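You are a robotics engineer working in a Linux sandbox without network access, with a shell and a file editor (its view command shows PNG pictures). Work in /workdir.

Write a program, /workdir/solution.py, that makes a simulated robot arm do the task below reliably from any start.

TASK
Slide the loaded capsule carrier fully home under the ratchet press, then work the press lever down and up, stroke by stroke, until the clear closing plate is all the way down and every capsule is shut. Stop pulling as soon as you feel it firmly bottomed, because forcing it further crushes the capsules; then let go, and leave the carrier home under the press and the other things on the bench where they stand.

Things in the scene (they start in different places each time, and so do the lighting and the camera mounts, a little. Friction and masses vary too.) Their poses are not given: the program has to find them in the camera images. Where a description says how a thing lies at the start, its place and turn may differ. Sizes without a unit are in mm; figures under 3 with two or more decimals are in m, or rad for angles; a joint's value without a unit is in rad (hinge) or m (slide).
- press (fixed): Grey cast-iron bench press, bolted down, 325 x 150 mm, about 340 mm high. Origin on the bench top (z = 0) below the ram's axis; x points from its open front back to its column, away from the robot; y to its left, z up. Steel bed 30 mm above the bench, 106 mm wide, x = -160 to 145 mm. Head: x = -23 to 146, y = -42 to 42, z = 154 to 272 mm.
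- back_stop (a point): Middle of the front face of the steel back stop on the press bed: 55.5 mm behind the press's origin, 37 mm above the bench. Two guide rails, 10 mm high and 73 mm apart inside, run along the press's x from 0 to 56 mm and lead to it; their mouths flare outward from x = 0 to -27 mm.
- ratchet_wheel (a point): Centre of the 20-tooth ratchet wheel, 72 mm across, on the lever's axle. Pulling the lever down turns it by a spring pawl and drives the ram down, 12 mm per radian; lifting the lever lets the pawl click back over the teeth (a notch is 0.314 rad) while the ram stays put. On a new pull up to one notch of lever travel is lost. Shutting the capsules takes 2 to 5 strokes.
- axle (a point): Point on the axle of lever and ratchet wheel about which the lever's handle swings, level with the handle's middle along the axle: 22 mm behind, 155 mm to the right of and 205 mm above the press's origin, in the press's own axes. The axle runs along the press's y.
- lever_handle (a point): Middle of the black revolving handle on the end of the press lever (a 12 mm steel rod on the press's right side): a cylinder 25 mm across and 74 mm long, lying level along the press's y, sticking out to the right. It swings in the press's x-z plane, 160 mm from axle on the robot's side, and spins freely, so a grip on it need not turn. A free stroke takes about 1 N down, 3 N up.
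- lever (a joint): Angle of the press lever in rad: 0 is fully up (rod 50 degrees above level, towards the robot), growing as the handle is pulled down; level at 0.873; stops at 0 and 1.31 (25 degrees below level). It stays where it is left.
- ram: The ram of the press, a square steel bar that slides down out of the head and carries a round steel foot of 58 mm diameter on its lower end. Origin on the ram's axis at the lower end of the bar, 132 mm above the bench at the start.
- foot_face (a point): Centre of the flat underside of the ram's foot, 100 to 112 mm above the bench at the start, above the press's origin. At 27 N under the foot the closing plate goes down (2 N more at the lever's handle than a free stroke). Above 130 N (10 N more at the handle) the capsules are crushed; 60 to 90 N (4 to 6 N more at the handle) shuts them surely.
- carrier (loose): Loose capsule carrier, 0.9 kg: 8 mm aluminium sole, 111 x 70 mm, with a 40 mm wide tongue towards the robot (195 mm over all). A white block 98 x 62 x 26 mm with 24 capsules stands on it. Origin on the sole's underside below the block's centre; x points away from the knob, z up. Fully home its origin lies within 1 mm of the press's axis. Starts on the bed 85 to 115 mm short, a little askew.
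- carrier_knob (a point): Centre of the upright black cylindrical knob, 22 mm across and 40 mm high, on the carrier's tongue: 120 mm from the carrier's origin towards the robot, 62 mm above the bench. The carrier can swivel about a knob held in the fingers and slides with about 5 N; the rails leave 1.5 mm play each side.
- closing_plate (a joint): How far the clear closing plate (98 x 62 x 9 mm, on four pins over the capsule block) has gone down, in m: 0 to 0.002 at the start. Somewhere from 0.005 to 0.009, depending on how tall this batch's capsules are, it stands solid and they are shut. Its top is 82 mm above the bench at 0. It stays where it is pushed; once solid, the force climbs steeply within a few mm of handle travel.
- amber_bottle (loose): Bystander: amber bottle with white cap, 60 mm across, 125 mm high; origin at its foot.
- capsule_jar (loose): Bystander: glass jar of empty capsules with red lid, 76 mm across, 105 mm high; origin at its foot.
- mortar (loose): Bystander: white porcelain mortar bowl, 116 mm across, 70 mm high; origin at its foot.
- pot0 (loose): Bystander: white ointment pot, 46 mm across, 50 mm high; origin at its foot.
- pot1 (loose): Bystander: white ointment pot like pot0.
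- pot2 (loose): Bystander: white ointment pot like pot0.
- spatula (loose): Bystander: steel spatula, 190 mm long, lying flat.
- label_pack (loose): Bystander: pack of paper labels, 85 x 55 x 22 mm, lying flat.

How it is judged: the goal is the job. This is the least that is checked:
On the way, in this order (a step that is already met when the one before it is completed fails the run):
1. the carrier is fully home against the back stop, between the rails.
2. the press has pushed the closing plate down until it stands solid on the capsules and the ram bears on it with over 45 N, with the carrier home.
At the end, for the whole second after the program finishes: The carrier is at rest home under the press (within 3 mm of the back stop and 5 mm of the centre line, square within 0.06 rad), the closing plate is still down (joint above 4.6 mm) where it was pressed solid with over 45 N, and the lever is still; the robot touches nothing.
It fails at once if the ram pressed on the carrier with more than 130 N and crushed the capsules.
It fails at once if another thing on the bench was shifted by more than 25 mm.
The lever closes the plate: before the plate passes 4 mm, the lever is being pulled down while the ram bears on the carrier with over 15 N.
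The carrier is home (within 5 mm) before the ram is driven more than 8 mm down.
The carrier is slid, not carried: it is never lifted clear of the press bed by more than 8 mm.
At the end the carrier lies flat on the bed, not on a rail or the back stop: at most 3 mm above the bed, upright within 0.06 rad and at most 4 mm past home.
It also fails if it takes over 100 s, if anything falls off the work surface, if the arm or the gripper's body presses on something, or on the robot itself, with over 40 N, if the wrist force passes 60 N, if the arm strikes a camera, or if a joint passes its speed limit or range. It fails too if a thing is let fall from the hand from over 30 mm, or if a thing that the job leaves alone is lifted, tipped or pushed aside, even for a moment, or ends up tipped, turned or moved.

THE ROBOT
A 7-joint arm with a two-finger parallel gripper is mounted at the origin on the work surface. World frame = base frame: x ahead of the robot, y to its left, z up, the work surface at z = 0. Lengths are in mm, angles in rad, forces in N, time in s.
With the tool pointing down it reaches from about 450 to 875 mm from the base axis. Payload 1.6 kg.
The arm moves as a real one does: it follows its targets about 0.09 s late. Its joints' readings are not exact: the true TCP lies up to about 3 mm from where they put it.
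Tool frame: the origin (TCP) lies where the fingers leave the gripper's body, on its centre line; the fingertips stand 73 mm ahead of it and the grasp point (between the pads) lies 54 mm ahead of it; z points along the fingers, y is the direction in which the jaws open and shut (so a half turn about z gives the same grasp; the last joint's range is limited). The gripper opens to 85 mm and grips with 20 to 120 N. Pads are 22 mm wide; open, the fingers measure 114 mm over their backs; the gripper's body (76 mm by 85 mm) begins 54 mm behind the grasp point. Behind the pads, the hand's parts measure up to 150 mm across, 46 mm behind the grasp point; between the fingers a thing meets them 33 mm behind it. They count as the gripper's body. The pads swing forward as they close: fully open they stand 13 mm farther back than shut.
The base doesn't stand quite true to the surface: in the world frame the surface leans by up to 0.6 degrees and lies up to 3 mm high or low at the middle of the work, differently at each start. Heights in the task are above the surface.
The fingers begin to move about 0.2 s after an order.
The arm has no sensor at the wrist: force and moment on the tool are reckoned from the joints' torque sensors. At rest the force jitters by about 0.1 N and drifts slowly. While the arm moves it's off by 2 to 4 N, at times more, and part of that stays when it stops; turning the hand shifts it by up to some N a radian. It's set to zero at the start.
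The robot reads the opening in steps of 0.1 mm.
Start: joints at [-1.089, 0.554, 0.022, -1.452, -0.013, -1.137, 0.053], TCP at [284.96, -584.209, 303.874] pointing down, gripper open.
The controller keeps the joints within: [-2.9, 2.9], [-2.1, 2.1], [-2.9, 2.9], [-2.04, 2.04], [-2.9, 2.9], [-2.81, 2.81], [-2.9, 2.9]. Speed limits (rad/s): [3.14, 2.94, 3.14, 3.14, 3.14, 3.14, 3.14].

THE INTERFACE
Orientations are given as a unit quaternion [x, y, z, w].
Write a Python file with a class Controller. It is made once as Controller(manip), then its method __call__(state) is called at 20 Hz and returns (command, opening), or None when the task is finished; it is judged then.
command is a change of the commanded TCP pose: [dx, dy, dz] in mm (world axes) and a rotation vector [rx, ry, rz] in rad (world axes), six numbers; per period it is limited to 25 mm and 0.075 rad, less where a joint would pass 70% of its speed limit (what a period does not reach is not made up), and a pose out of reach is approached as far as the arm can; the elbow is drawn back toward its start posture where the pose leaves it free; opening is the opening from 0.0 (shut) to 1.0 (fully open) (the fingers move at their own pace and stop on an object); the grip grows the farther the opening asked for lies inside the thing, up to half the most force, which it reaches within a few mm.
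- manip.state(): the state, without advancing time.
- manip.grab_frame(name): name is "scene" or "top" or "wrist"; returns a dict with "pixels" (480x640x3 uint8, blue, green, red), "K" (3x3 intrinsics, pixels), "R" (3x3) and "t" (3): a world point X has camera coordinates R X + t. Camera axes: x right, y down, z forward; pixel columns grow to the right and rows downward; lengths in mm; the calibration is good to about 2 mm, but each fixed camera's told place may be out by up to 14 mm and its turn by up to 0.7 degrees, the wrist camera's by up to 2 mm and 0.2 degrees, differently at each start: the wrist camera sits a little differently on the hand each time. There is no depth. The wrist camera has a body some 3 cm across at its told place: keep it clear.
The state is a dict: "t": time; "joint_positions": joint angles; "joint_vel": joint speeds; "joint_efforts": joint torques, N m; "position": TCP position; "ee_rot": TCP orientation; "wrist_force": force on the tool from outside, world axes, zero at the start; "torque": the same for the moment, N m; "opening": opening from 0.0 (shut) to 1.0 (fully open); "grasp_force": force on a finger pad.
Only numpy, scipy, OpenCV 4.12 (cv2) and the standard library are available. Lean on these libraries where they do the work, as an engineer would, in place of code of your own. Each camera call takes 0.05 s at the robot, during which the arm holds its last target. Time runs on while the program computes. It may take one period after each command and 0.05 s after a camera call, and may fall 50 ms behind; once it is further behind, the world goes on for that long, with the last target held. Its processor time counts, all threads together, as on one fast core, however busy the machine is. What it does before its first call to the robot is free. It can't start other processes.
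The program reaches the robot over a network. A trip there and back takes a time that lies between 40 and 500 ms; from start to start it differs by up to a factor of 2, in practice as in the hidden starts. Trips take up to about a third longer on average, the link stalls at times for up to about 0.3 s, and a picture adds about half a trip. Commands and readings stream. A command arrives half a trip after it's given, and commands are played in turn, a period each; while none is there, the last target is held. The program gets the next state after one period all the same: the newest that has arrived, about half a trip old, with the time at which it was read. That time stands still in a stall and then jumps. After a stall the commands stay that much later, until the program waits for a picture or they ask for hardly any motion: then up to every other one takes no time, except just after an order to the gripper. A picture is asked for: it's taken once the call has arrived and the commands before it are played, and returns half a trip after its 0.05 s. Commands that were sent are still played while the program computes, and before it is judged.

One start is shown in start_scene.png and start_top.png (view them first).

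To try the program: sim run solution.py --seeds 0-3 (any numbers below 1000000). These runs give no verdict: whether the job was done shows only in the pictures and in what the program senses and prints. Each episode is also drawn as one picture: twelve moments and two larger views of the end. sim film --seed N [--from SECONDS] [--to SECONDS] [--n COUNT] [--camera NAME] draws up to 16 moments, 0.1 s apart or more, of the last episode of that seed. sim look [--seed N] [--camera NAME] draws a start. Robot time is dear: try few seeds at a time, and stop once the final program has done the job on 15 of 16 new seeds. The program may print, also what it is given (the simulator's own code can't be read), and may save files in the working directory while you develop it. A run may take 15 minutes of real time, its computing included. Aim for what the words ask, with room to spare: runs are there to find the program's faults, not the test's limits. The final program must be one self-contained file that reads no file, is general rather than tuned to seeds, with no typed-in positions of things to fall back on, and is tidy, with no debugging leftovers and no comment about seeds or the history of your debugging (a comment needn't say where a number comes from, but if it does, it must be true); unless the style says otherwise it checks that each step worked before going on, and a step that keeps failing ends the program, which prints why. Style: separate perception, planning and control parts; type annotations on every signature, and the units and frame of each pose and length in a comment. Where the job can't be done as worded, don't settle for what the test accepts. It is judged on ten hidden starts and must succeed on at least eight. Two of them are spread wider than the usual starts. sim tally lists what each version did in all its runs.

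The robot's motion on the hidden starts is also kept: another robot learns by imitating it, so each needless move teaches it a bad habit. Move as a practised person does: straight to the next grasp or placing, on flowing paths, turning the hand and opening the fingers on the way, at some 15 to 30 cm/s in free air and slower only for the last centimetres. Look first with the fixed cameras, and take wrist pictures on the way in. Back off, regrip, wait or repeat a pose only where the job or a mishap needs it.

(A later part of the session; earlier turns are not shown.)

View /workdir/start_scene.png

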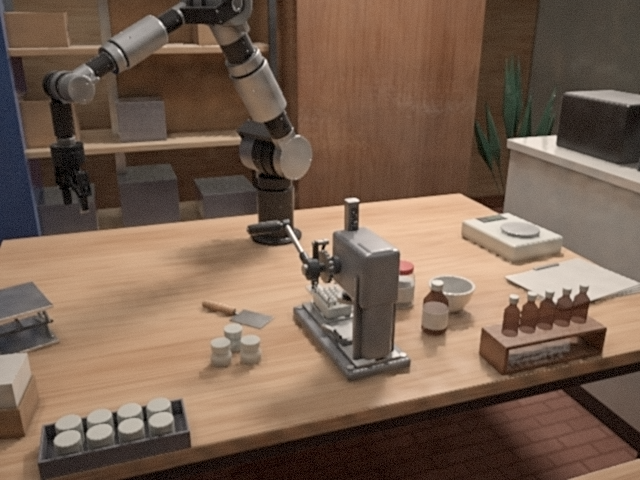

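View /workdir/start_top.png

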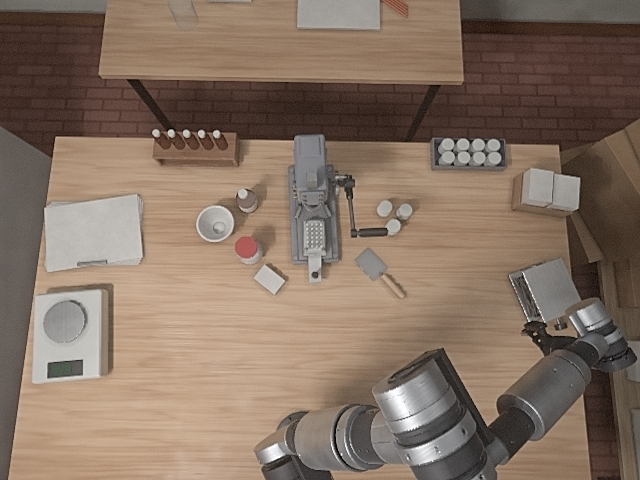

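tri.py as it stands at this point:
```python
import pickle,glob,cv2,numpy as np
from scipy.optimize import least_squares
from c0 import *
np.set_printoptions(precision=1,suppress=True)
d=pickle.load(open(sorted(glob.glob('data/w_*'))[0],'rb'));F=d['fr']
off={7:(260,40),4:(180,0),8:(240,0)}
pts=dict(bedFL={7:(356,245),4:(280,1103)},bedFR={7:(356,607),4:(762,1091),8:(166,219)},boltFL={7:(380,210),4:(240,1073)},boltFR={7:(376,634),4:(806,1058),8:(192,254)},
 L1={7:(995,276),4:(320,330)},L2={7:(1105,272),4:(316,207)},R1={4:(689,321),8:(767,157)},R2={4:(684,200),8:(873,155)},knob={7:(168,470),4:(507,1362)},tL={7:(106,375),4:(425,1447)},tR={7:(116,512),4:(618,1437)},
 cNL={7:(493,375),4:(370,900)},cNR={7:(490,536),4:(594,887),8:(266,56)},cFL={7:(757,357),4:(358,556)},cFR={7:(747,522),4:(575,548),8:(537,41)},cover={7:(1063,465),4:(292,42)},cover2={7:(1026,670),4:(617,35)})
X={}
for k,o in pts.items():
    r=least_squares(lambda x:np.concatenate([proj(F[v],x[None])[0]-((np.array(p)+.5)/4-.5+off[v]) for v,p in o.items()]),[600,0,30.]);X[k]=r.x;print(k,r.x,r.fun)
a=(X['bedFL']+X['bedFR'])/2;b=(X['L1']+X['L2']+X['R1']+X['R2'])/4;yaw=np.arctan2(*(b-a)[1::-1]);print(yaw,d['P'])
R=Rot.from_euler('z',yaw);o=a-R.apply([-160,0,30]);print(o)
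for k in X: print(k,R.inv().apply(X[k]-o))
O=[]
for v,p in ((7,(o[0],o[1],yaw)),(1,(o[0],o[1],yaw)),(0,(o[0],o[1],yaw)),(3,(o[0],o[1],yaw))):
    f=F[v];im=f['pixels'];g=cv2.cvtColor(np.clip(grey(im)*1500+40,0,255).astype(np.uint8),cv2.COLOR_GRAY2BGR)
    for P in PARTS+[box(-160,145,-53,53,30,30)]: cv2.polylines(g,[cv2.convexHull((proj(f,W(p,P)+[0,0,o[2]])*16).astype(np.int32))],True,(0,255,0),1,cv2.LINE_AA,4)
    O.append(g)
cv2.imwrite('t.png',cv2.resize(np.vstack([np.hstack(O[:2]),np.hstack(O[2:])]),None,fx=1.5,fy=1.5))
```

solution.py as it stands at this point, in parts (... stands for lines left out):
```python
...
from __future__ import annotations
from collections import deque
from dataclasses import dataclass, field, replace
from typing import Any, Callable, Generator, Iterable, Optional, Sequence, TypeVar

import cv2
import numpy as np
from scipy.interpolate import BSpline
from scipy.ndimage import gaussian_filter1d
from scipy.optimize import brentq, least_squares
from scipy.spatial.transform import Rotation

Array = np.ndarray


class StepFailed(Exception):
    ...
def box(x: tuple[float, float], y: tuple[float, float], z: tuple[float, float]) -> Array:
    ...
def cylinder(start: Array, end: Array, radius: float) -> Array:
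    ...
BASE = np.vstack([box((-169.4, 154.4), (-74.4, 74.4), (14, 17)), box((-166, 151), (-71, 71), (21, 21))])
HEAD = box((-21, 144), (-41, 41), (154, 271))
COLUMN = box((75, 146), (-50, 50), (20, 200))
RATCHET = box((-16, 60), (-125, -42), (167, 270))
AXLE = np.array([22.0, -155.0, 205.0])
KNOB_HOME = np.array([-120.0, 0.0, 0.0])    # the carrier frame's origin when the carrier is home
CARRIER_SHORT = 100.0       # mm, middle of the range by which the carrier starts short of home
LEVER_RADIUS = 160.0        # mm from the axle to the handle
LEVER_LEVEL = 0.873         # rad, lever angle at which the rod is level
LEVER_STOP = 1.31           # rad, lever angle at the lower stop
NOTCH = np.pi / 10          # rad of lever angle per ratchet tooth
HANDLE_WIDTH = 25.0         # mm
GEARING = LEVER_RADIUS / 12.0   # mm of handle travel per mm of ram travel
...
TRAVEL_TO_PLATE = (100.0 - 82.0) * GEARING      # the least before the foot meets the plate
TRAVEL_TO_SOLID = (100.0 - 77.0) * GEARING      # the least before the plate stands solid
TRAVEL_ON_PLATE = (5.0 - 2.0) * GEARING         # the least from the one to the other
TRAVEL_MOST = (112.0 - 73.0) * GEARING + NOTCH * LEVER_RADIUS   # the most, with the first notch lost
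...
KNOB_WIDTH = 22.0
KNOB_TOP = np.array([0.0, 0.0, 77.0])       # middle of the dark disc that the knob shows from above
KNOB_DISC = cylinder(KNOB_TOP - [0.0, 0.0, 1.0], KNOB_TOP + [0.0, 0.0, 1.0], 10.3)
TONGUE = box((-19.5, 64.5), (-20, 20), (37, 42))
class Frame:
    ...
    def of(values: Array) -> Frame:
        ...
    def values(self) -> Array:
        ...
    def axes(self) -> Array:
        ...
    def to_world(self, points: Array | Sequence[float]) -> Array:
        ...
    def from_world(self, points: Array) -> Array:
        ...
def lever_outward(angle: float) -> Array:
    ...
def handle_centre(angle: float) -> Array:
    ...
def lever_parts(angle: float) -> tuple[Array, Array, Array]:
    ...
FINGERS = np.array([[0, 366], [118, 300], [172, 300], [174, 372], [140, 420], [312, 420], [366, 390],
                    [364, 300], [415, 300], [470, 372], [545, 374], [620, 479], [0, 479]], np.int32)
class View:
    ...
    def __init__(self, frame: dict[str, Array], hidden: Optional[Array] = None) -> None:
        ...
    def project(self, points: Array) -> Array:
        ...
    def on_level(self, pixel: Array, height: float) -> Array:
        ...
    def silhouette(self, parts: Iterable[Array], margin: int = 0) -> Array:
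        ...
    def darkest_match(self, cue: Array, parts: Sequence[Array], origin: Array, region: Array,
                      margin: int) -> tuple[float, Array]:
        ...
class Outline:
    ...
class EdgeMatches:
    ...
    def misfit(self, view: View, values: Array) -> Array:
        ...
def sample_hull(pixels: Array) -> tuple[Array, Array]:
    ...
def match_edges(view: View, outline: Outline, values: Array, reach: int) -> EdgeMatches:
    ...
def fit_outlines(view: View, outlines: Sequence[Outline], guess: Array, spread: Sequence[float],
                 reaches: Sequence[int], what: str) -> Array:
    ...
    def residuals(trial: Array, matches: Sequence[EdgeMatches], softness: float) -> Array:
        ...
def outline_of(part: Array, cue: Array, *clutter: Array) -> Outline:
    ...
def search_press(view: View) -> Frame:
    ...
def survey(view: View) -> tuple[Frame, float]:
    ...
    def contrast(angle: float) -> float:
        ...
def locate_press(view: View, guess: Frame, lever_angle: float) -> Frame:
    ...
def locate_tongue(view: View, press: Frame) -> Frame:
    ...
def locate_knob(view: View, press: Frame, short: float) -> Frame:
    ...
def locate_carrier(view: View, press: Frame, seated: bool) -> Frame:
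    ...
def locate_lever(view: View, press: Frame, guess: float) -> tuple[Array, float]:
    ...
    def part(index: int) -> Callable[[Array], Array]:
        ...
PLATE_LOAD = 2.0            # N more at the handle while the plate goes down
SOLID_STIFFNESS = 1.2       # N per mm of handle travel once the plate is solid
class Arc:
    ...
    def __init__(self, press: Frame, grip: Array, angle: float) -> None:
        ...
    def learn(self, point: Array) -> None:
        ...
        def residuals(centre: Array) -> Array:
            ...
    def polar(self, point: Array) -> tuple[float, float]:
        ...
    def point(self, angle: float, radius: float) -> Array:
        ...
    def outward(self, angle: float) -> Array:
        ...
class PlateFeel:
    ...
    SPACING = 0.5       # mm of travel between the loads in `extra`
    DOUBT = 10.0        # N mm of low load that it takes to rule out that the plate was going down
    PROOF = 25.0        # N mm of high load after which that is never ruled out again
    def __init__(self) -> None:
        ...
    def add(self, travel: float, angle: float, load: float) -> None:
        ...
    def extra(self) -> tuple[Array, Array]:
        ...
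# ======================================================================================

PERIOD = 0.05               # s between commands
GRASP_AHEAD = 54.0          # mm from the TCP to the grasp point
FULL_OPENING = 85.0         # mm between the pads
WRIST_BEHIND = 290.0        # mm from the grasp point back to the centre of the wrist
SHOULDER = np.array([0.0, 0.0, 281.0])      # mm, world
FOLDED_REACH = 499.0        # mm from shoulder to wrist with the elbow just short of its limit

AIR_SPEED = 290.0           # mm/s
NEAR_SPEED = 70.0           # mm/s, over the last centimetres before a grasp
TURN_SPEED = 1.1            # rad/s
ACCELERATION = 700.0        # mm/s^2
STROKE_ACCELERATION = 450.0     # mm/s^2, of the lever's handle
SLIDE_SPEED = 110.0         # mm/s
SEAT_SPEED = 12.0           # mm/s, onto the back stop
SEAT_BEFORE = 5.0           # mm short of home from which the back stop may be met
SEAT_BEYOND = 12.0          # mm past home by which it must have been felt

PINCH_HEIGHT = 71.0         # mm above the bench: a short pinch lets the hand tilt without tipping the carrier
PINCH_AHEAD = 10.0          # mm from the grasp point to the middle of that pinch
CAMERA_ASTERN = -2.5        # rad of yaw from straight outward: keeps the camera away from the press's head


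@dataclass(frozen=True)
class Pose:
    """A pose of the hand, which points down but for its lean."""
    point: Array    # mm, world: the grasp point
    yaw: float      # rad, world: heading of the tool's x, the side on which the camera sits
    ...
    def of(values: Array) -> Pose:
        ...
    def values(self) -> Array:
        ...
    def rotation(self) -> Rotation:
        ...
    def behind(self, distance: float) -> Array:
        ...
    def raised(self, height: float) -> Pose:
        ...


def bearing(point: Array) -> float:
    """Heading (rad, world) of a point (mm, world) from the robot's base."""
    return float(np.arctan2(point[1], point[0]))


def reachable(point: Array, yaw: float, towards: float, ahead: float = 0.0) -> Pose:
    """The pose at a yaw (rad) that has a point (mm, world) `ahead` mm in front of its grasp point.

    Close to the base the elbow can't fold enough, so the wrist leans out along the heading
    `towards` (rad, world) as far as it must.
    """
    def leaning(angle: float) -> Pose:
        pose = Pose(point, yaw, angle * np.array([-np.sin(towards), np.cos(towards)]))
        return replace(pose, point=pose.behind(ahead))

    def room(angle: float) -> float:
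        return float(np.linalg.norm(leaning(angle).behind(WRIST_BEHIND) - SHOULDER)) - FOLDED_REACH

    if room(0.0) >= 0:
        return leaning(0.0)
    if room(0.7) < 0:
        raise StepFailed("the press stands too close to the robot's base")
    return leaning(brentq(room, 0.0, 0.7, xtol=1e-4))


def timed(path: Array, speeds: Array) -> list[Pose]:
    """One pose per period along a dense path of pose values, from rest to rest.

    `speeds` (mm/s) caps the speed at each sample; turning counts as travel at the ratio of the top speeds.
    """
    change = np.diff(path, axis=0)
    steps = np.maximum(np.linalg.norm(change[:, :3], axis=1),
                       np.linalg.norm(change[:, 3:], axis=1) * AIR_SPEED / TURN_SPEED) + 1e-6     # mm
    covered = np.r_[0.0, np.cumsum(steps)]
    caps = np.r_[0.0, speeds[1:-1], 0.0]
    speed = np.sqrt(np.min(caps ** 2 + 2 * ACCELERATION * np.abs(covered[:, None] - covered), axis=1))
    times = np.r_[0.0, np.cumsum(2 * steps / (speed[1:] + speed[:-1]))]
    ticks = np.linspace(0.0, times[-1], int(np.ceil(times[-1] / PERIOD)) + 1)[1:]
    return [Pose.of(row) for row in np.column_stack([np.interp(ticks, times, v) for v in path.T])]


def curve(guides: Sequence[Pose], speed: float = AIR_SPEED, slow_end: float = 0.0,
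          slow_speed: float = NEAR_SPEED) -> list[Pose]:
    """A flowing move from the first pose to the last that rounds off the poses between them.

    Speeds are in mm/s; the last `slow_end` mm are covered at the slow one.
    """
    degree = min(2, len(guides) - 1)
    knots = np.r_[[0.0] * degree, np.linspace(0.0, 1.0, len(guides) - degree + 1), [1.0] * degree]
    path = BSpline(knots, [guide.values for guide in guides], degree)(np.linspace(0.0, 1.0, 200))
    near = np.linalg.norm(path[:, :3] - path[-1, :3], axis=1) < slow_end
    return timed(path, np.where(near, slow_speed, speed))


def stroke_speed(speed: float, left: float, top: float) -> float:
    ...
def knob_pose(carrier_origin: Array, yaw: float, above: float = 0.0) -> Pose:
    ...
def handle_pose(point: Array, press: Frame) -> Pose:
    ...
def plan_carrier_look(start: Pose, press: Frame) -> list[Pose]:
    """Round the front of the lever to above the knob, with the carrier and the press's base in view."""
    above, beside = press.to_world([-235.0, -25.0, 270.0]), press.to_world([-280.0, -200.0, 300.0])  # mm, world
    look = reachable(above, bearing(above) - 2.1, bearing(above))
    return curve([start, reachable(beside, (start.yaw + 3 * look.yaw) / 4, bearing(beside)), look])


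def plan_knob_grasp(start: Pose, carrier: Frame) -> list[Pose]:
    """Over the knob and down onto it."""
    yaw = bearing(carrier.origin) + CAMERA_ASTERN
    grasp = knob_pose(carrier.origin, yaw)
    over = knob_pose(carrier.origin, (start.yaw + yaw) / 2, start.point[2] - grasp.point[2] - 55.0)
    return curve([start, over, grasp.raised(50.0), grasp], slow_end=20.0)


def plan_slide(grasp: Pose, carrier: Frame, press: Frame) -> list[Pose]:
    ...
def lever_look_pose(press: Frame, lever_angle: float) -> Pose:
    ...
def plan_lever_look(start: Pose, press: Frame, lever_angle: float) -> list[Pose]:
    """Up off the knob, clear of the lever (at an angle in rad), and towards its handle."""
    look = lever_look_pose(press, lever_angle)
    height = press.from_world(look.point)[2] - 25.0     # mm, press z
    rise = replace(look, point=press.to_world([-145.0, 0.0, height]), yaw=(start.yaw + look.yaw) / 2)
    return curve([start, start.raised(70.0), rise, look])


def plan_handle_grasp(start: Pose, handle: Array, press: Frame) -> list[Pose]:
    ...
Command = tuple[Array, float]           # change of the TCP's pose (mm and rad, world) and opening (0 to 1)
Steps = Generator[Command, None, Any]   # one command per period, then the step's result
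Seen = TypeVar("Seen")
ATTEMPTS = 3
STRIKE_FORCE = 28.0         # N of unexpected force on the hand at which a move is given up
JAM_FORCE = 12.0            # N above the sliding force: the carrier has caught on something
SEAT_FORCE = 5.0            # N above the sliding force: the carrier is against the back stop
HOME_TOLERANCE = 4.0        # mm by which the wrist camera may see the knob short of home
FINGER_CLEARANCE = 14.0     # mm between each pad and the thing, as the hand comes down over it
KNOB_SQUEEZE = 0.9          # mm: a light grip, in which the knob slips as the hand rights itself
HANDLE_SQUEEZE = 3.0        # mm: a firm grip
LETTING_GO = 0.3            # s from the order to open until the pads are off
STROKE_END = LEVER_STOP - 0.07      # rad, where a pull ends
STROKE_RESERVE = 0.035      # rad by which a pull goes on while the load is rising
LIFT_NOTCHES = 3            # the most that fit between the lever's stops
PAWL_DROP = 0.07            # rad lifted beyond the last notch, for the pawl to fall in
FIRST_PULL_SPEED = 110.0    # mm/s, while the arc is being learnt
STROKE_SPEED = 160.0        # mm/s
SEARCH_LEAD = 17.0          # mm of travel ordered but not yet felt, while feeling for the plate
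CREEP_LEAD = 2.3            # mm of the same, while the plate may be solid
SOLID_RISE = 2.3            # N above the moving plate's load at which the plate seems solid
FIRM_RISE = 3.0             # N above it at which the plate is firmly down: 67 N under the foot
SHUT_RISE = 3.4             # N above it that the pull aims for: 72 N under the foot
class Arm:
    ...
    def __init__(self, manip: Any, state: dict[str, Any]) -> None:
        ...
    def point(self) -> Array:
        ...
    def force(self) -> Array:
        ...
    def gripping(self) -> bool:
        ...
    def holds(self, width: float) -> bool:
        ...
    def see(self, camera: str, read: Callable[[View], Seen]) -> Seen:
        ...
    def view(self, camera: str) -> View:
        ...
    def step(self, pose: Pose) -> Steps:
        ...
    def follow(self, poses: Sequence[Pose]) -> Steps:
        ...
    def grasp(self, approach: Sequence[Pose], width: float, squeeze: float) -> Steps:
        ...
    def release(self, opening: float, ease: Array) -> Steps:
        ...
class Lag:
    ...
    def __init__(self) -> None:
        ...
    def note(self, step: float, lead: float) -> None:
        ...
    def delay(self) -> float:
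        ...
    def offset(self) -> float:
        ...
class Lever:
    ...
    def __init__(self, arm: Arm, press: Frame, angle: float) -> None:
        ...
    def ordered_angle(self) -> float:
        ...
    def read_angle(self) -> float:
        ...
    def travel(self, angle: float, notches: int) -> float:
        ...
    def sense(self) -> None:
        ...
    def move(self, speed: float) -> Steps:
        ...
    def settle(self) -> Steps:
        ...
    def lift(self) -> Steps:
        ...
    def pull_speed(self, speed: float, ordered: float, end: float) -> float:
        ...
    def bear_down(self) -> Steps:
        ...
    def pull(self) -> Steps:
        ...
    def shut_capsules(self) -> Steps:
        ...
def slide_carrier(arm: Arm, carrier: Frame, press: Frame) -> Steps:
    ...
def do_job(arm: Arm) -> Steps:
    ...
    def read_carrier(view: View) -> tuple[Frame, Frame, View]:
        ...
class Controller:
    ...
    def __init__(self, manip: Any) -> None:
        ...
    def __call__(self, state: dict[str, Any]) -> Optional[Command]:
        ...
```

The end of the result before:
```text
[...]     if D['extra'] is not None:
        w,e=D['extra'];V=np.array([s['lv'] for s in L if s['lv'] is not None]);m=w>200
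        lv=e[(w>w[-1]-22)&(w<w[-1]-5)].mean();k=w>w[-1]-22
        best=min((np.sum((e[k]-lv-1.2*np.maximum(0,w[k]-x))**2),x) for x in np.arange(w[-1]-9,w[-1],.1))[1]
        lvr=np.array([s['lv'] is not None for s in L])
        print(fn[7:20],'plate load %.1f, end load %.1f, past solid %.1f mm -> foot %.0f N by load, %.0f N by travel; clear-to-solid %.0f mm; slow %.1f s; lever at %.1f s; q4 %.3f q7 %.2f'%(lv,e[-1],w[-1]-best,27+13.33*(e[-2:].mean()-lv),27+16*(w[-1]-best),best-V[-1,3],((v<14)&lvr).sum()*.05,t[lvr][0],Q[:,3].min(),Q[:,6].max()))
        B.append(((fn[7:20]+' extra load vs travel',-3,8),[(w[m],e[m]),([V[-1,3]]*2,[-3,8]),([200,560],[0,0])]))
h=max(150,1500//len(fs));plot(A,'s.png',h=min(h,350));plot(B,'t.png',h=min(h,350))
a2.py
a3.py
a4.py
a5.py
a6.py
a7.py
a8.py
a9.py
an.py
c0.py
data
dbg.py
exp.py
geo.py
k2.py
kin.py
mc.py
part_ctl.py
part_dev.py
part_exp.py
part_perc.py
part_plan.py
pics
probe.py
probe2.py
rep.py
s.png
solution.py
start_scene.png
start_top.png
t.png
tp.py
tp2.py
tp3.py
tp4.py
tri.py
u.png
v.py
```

```bash
cd /workdir && cp solution.py sol_v1.py && python3 - <<'E'
import re
s=open('solution.py').read()
old=s[s.index("def reachable("):s.index("def timed(")]
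new='''def reachable(point: Array, yaw: float, towards: float, ahead: float = 0.0) -> Pose:
    """The pose at a yaw (rad) that has a point (mm, world) `ahead` mm in front of its grasp point.

    Close to the base the elbow can't fold enough, so the wrist leans out along the heading
    `towards` (rad, world) as far as it must.
    """
    offset, length = point - SHOULDER, WRIST_BEHIND + ahead     # mm
    out, up = offset[0] * np.cos(towards) + offset[1] * np.sin(towards), offset[2]
    # Law of cosines in the triangle of shoulder, point and wrist.
    sine = (FOLDED_REACH ** 2 - offset @ offset - length ** 2) / (2 * length * np.hypot(out, up))
    angle = max(0.0, np.arcsin(np.clip(sine, -1.0, 1.0)) - np.arctan2(up, out))
    if angle > MOST_LEAN:
        raise StepFailed("the press stands too close to the robot's base")
    pose = Pose(point, yaw, angle * np.array([-np.sin(towards), np.cos(towards)]))
    return replace(pose, point=pose.behind(ahead))


def spline(guides: Sequence[Pose], count: int) -> Array:
    """Pose values along a flowing path from the first pose to the last that rounds off the poses between."""
    degree = min(2, len(guides) - 1)
    knots = np.r_[[0.0] * degree, np.linspace(0.0, 1.0, len(guides) - degree + 1), [1.0] * degree]
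    return BSpline(knots, [guide.values for guide in guides], degree)(np.linspace(0.0, 1.0, count))


'''
s=s.replace(old,new)
s=s.replace('''    """A flowing move from the first pose to the last that rounds off the poses between them.

    Speeds are in mm/s; the last `slow_end` mm are covered at the slow one.
    """
    degree = min(2, len(guides) - 1)
    knots = np.r_[[0.0] * degree, np.linspace(0.0, 1.0, len(guides) - degree + 1), [1.0] * degree]
    path = BSpline(knots, [guide.values for guide in guides], degree)(np.linspace(0.0, 1.0, 200))
''','''    """One pose per period along the guides' spline, at `speed`, the last `slow_end` mm at `slow_speed` (mm/s)."""
    path = spline(guides, 200)
''')
s=s.replace("from scipy.optimize import brentq, least_squares","from scipy.optimize import least_squares")
s=s.replace('''just short of its limit
''','''just short of its limit
MOST_LEAN = 0.7             # rad
''')
s=s.replace('''    look = reachable(above, bearing(above) - 2.1, bearing(above))
    return curve([start, reachable(beside, (start.yaw + 3 * look.yaw) / 4, bearing(beside)), look])
''','''    yaw = bearing(above) - 2.1
    route = map(Pose.of, spline([start, Pose(beside, (start.yaw + 3 * yaw) / 4), Pose(above, yaw)], 12)[1:])
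    return curve([start, *(reachable(pose.point, pose.yaw, bearing(pose.point)) for pose in route)])
''')
open('solution.py','w').write(s)
E
python3 geo.py
cat > g2.py <<'E'
exec(open('geo.py').read().split('res={}')[0])
for (x,y,yaw,q) in((590,143,-.31,.58),(676,174,-.3,.78),(620,150,-.2,.65)):
    P=Frame(np.array([x,y,0.]),yaw);C=Frame(P.to_world([-220,0,0]),P.yaw+.05)
    s=Pose(np.array([285,-584,250.]),-1.117)
    a=plan_carrier_look(s,P);b=plan_knob_grasp(a[-1],C);c=plan_slide(b[-1],C,P);c=[x for x in c if P.from_world(x.point)[0]<-116];d=plan_lever_look(c[-1],P,q)
    print('handle',handle_centre(q))
    for p in d[::2]:
        X,R=hand(p,85);X=P.from_world(X)
        print(P.from_world(p.point),'%.2f'%(p.yaw-P.yaw),p.lean,'cam',X[8],'%.0f'%clear(p,85,P,q))
E
python3 g2.py
```

```text
look reach [496.69 497.36] clear [21.2  34.21] [ 633.43 -111.8    -0.3     0.66] q7 2.10 lean 0.51
knob reach [495.05 496.36] clear [22.94 46.3 ] [590.56 -63.55   0.22   0.06] q7 2.70 lean 0.58
slide reach [498.67 498.87] clear [-0.32 29.44] [676.45 173.61  -0.3    0.78] q7 2.74 lean 0.58
up reach [499.11 503.37] clear [-10.23  12.9 ] [590.41 142.96  -0.31   0.58] q7 2.84 lean 0.06
handle reach [518.4  551.64] clear [22.72 24.45] [594.42 179.57  -0.19   0.07] q7 2.83 lean 0.19
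reknob reach [496.82 499.  ] clear [18.94 24.61] [688.91 156.82  -0.26   0.55] q7 2.84 lean 0.39
stroke reach [497.82 498.65] clear [26.42 26.42] [ 622.33 -131.68    0.23    0.27] q7 2.09 lean 0.19
handle [-131.18 -155.    251.21]
[-116.51    0.     82.08] -1.74 [0. 0.] cam [-150.17  -74.49  205.08] 13
[-116.55    0.     88.51] -1.74 [0. 0.] cam [-150.23  -74.48  211.51] 14
[-116.82    0.    101.81] -1.74 [0. 0.] cam [-150.66  -74.41  224.81] 7
[-117.73    0.    121.77] -1.74 [0. 0.] cam [-152.05  -74.19  244.77] -1
[-119.83   -0.    148.1 ] -1.76 [0. 0.] cam [-155.29  -73.65  271.1 ] 6
[-123.25    0.    176.18] -1.78 [0. 0.] cam [-160.53  -72.75  299.18] 22
[-127.86    0.    204.09] -1.82 [0. 0.] cam [-167.56  -71.46  327.09] 27
[-133.53   -0.66  231.78] -1.86 [0. 0.] cam [-176.25  -70.35  354.78] 33
[-139.16   -7.1   258.64] -1.92 [0. 0.] cam [-185.85  -74.2   381.64] 45
[-144.06  -21.4   282.16] -1.99 [0. 0.] cam [-195.53  -84.9   405.16] 47
[-147.22  -38.59  297.49] -2.06 [0. 0.] cam [-202.9   -98.43  420.49] 37
[-148.93  -52.84  305.88] -2.11 [0. 0.] cam [-207.52 -109.84  428.88] 32
[-149.75  -61.88  309.97] -2.14 [0. 0.] cam [-210.02 -117.11  432.97] 32
[-150.    -65.    311.21] -2.15 [0. 0.] cam [-210.82 -119.62  434.21] 32
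handle [-137.31 -155.    219.86]
[-116.47   -0.     82.08] -1.78 [0. 0.] cam [-153.13  -73.07  205.08] -0
[-116.51   -0.     88.46] -1.78 [0. 0.] cam [-153.18  -73.06  211.46] -2
[-116.79    0.    101.69] -1.78 [0. 0.] cam [-153.59  -72.99  224.69] -3
[-117.68    0.    121.53] -1.78 [0. 0.] cam [-154.91  -72.77  244.53] 6
[-119.78   -0.    147.73] -1.80 [0. 0.] cam [-158.01  -72.25  270.73] 18
[-123.2     0.    175.73] -1.82 [0. 0.] cam [-163.04  -71.38  298.73] 22
[-127.83    0.    203.54] -1.85 [0. 0.] cam [-169.82  -70.14  326.54] 27
[-133.53   -0.67  231.14] -1.89 [0. 0.] cam [-178.22  -69.12  354.14] 34
[-139.19   -7.18  257.9 ] -1.94 [0. 0.] cam [-187.42  -73.19  380.9 ] 45
[-144.09  -21.56  281.24] -2.01 [0. 0.] cam [-196.58  -84.23  404.24] 56
[-147.23  -38.72  296.4 ] -2.07 [0. 0.] cam [-203.46  -98.05  419.4 ] 60
[-148.93  -52.91  304.71] -2.11 [0. 0.] cam [-207.76 -109.66  427.71] 60
[-149.75  -61.9   308.77] -2.14 [0. 0.] cam [-210.08 -117.07  431.77] 61
[-150.  -65.  310.] -2.15 [0. 0.] cam [-210.82 -119.62  433.  ] 62
handle [-134.04 -155.    240.39]
[-116.54    0.     82.08] -1.90 [0. 0.] cam [-162.18  -67.82  205.08] 16
[-116.58    0.     88.46] -1.90 [0. 0.] cam [-162.23  -67.81  211.46] 16
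[-116.86    0.    101.69] -1.90 [0. 0.] cam [-162.58  -67.76  224.69] 11
[-117.75    0.    121.52] -1.91 [0. 0.] cam [-163.74  -67.58  244.52] 9
[-119.84    0.    147.73] -1.92 [0. 0.] cam [-166.44  -67.16  270.73] 20
[-123.25    0.    175.72] -1.93 [0. 0.] cam [-170.84  -66.46  298.72] 24
[-127.87    0.    203.54] -1.95 [0. 0.] cam [-176.78  -65.5   326.54] 29
[-133.56   -0.67  231.14] -1.98 [0. 0.] cam [-184.13  -64.89  354.14] 36
[-139.21   -7.18  257.9 ] -2.01 [0. 0.] cam [-191.98  -69.61  380.9 ] 47
[-144.1   -21.56  281.24] -2.06 [0. 0.] cam [-199.55  -81.62  404.24] 49
[-147.24  -38.72  296.4 ] -2.10 [0. 0.] cam [-205.07  -96.49  419.4 ] 43
[-148.93  -52.91  304.71] -2.13 [0. 0.] cam [-208.45 -108.95  427.71] 41
[-149.75  -61.9   308.77] -2.14 [0. 0.] cam [-210.24 -116.88  431.77] 41
[-150.  -65.  310.] -2.15 [0. 0.] cam [-210.82 -119.62  433.  ] 42
```

```bash
cd /workdir && python3 - <<'E'
s=open('solution.py').read()
s=s.replace('''CAMERA_ASTERN = -2.5        # rad of yaw from straight outward: keeps the camera away from the press's head
''','''CAMERA_ASTERN = -2.4        # rad of yaw from the carrier's x: keeps the camera away from press and lever
KNOB_YAWS = (-2.72, -2.5)   # rad of yaw from straight outward that suit the last joint and the lean
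''')
s=s.replace('''    yaw = bearing(carrier.origin) + CAMERA_ASTERN
''','''    yaw = float(np.clip(carrier.yaw + CAMERA_ASTERN, *np.add(bearing(carrier.origin), KNOB_YAWS)))
''')
s=s.replace('''    rise = replace(look, point=press.to_world([-145.0, 0.0, height]), yaw=(start.yaw + look.yaw) / 2)
    return curve([start, start.raised(70.0), rise, look])
''','''    off = replace(start, point=start.point + press.axes @ [-12.0, 12.0, 70.0])
    rise = replace(look, point=press.to_world([-145.0, 5.0, height]), yaw=(start.yaw + look.yaw) / 2)
    return curve([start, off, rise, look])
''')
open('solution.py','w').write(s)
E
python3 geo.py
```

```text
look reach [496.69 497.36] clear [21.2  34.21] [ 633.43 -111.8    -0.3     0.66] q7 2.10 lean 0.51
knob reach [495.05 496.48] clear [22.94 46.15] [590.56 -63.55   0.22   0.06] q7 2.83 lean 0.58
slide reach [498.74 498.9 ] clear [13.27 37.38] [599.83 186.7   -0.23   0.7 ] q7 2.85 lean 0.58
up reach [498.98 503.19] clear [10.02 19.75] [599.83 186.7   -0.23   0.7 ] q7 2.84 lean 0.06
handle reach [518.4  551.64] clear [22.72 24.45] [594.42 179.57  -0.19   0.07] q7 2.83 lean 0.19
reknob reach [497.03 499.  ] clear [22.48 24.67] [ 593.45 -185.58    0.32    0.44] q7 2.84 lean 0.39
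stroke reach [497.82 498.65] clear [26.42 26.42] [ 622.33 -131.68    0.23    0.27] q7 2.09 lean 0.19
```

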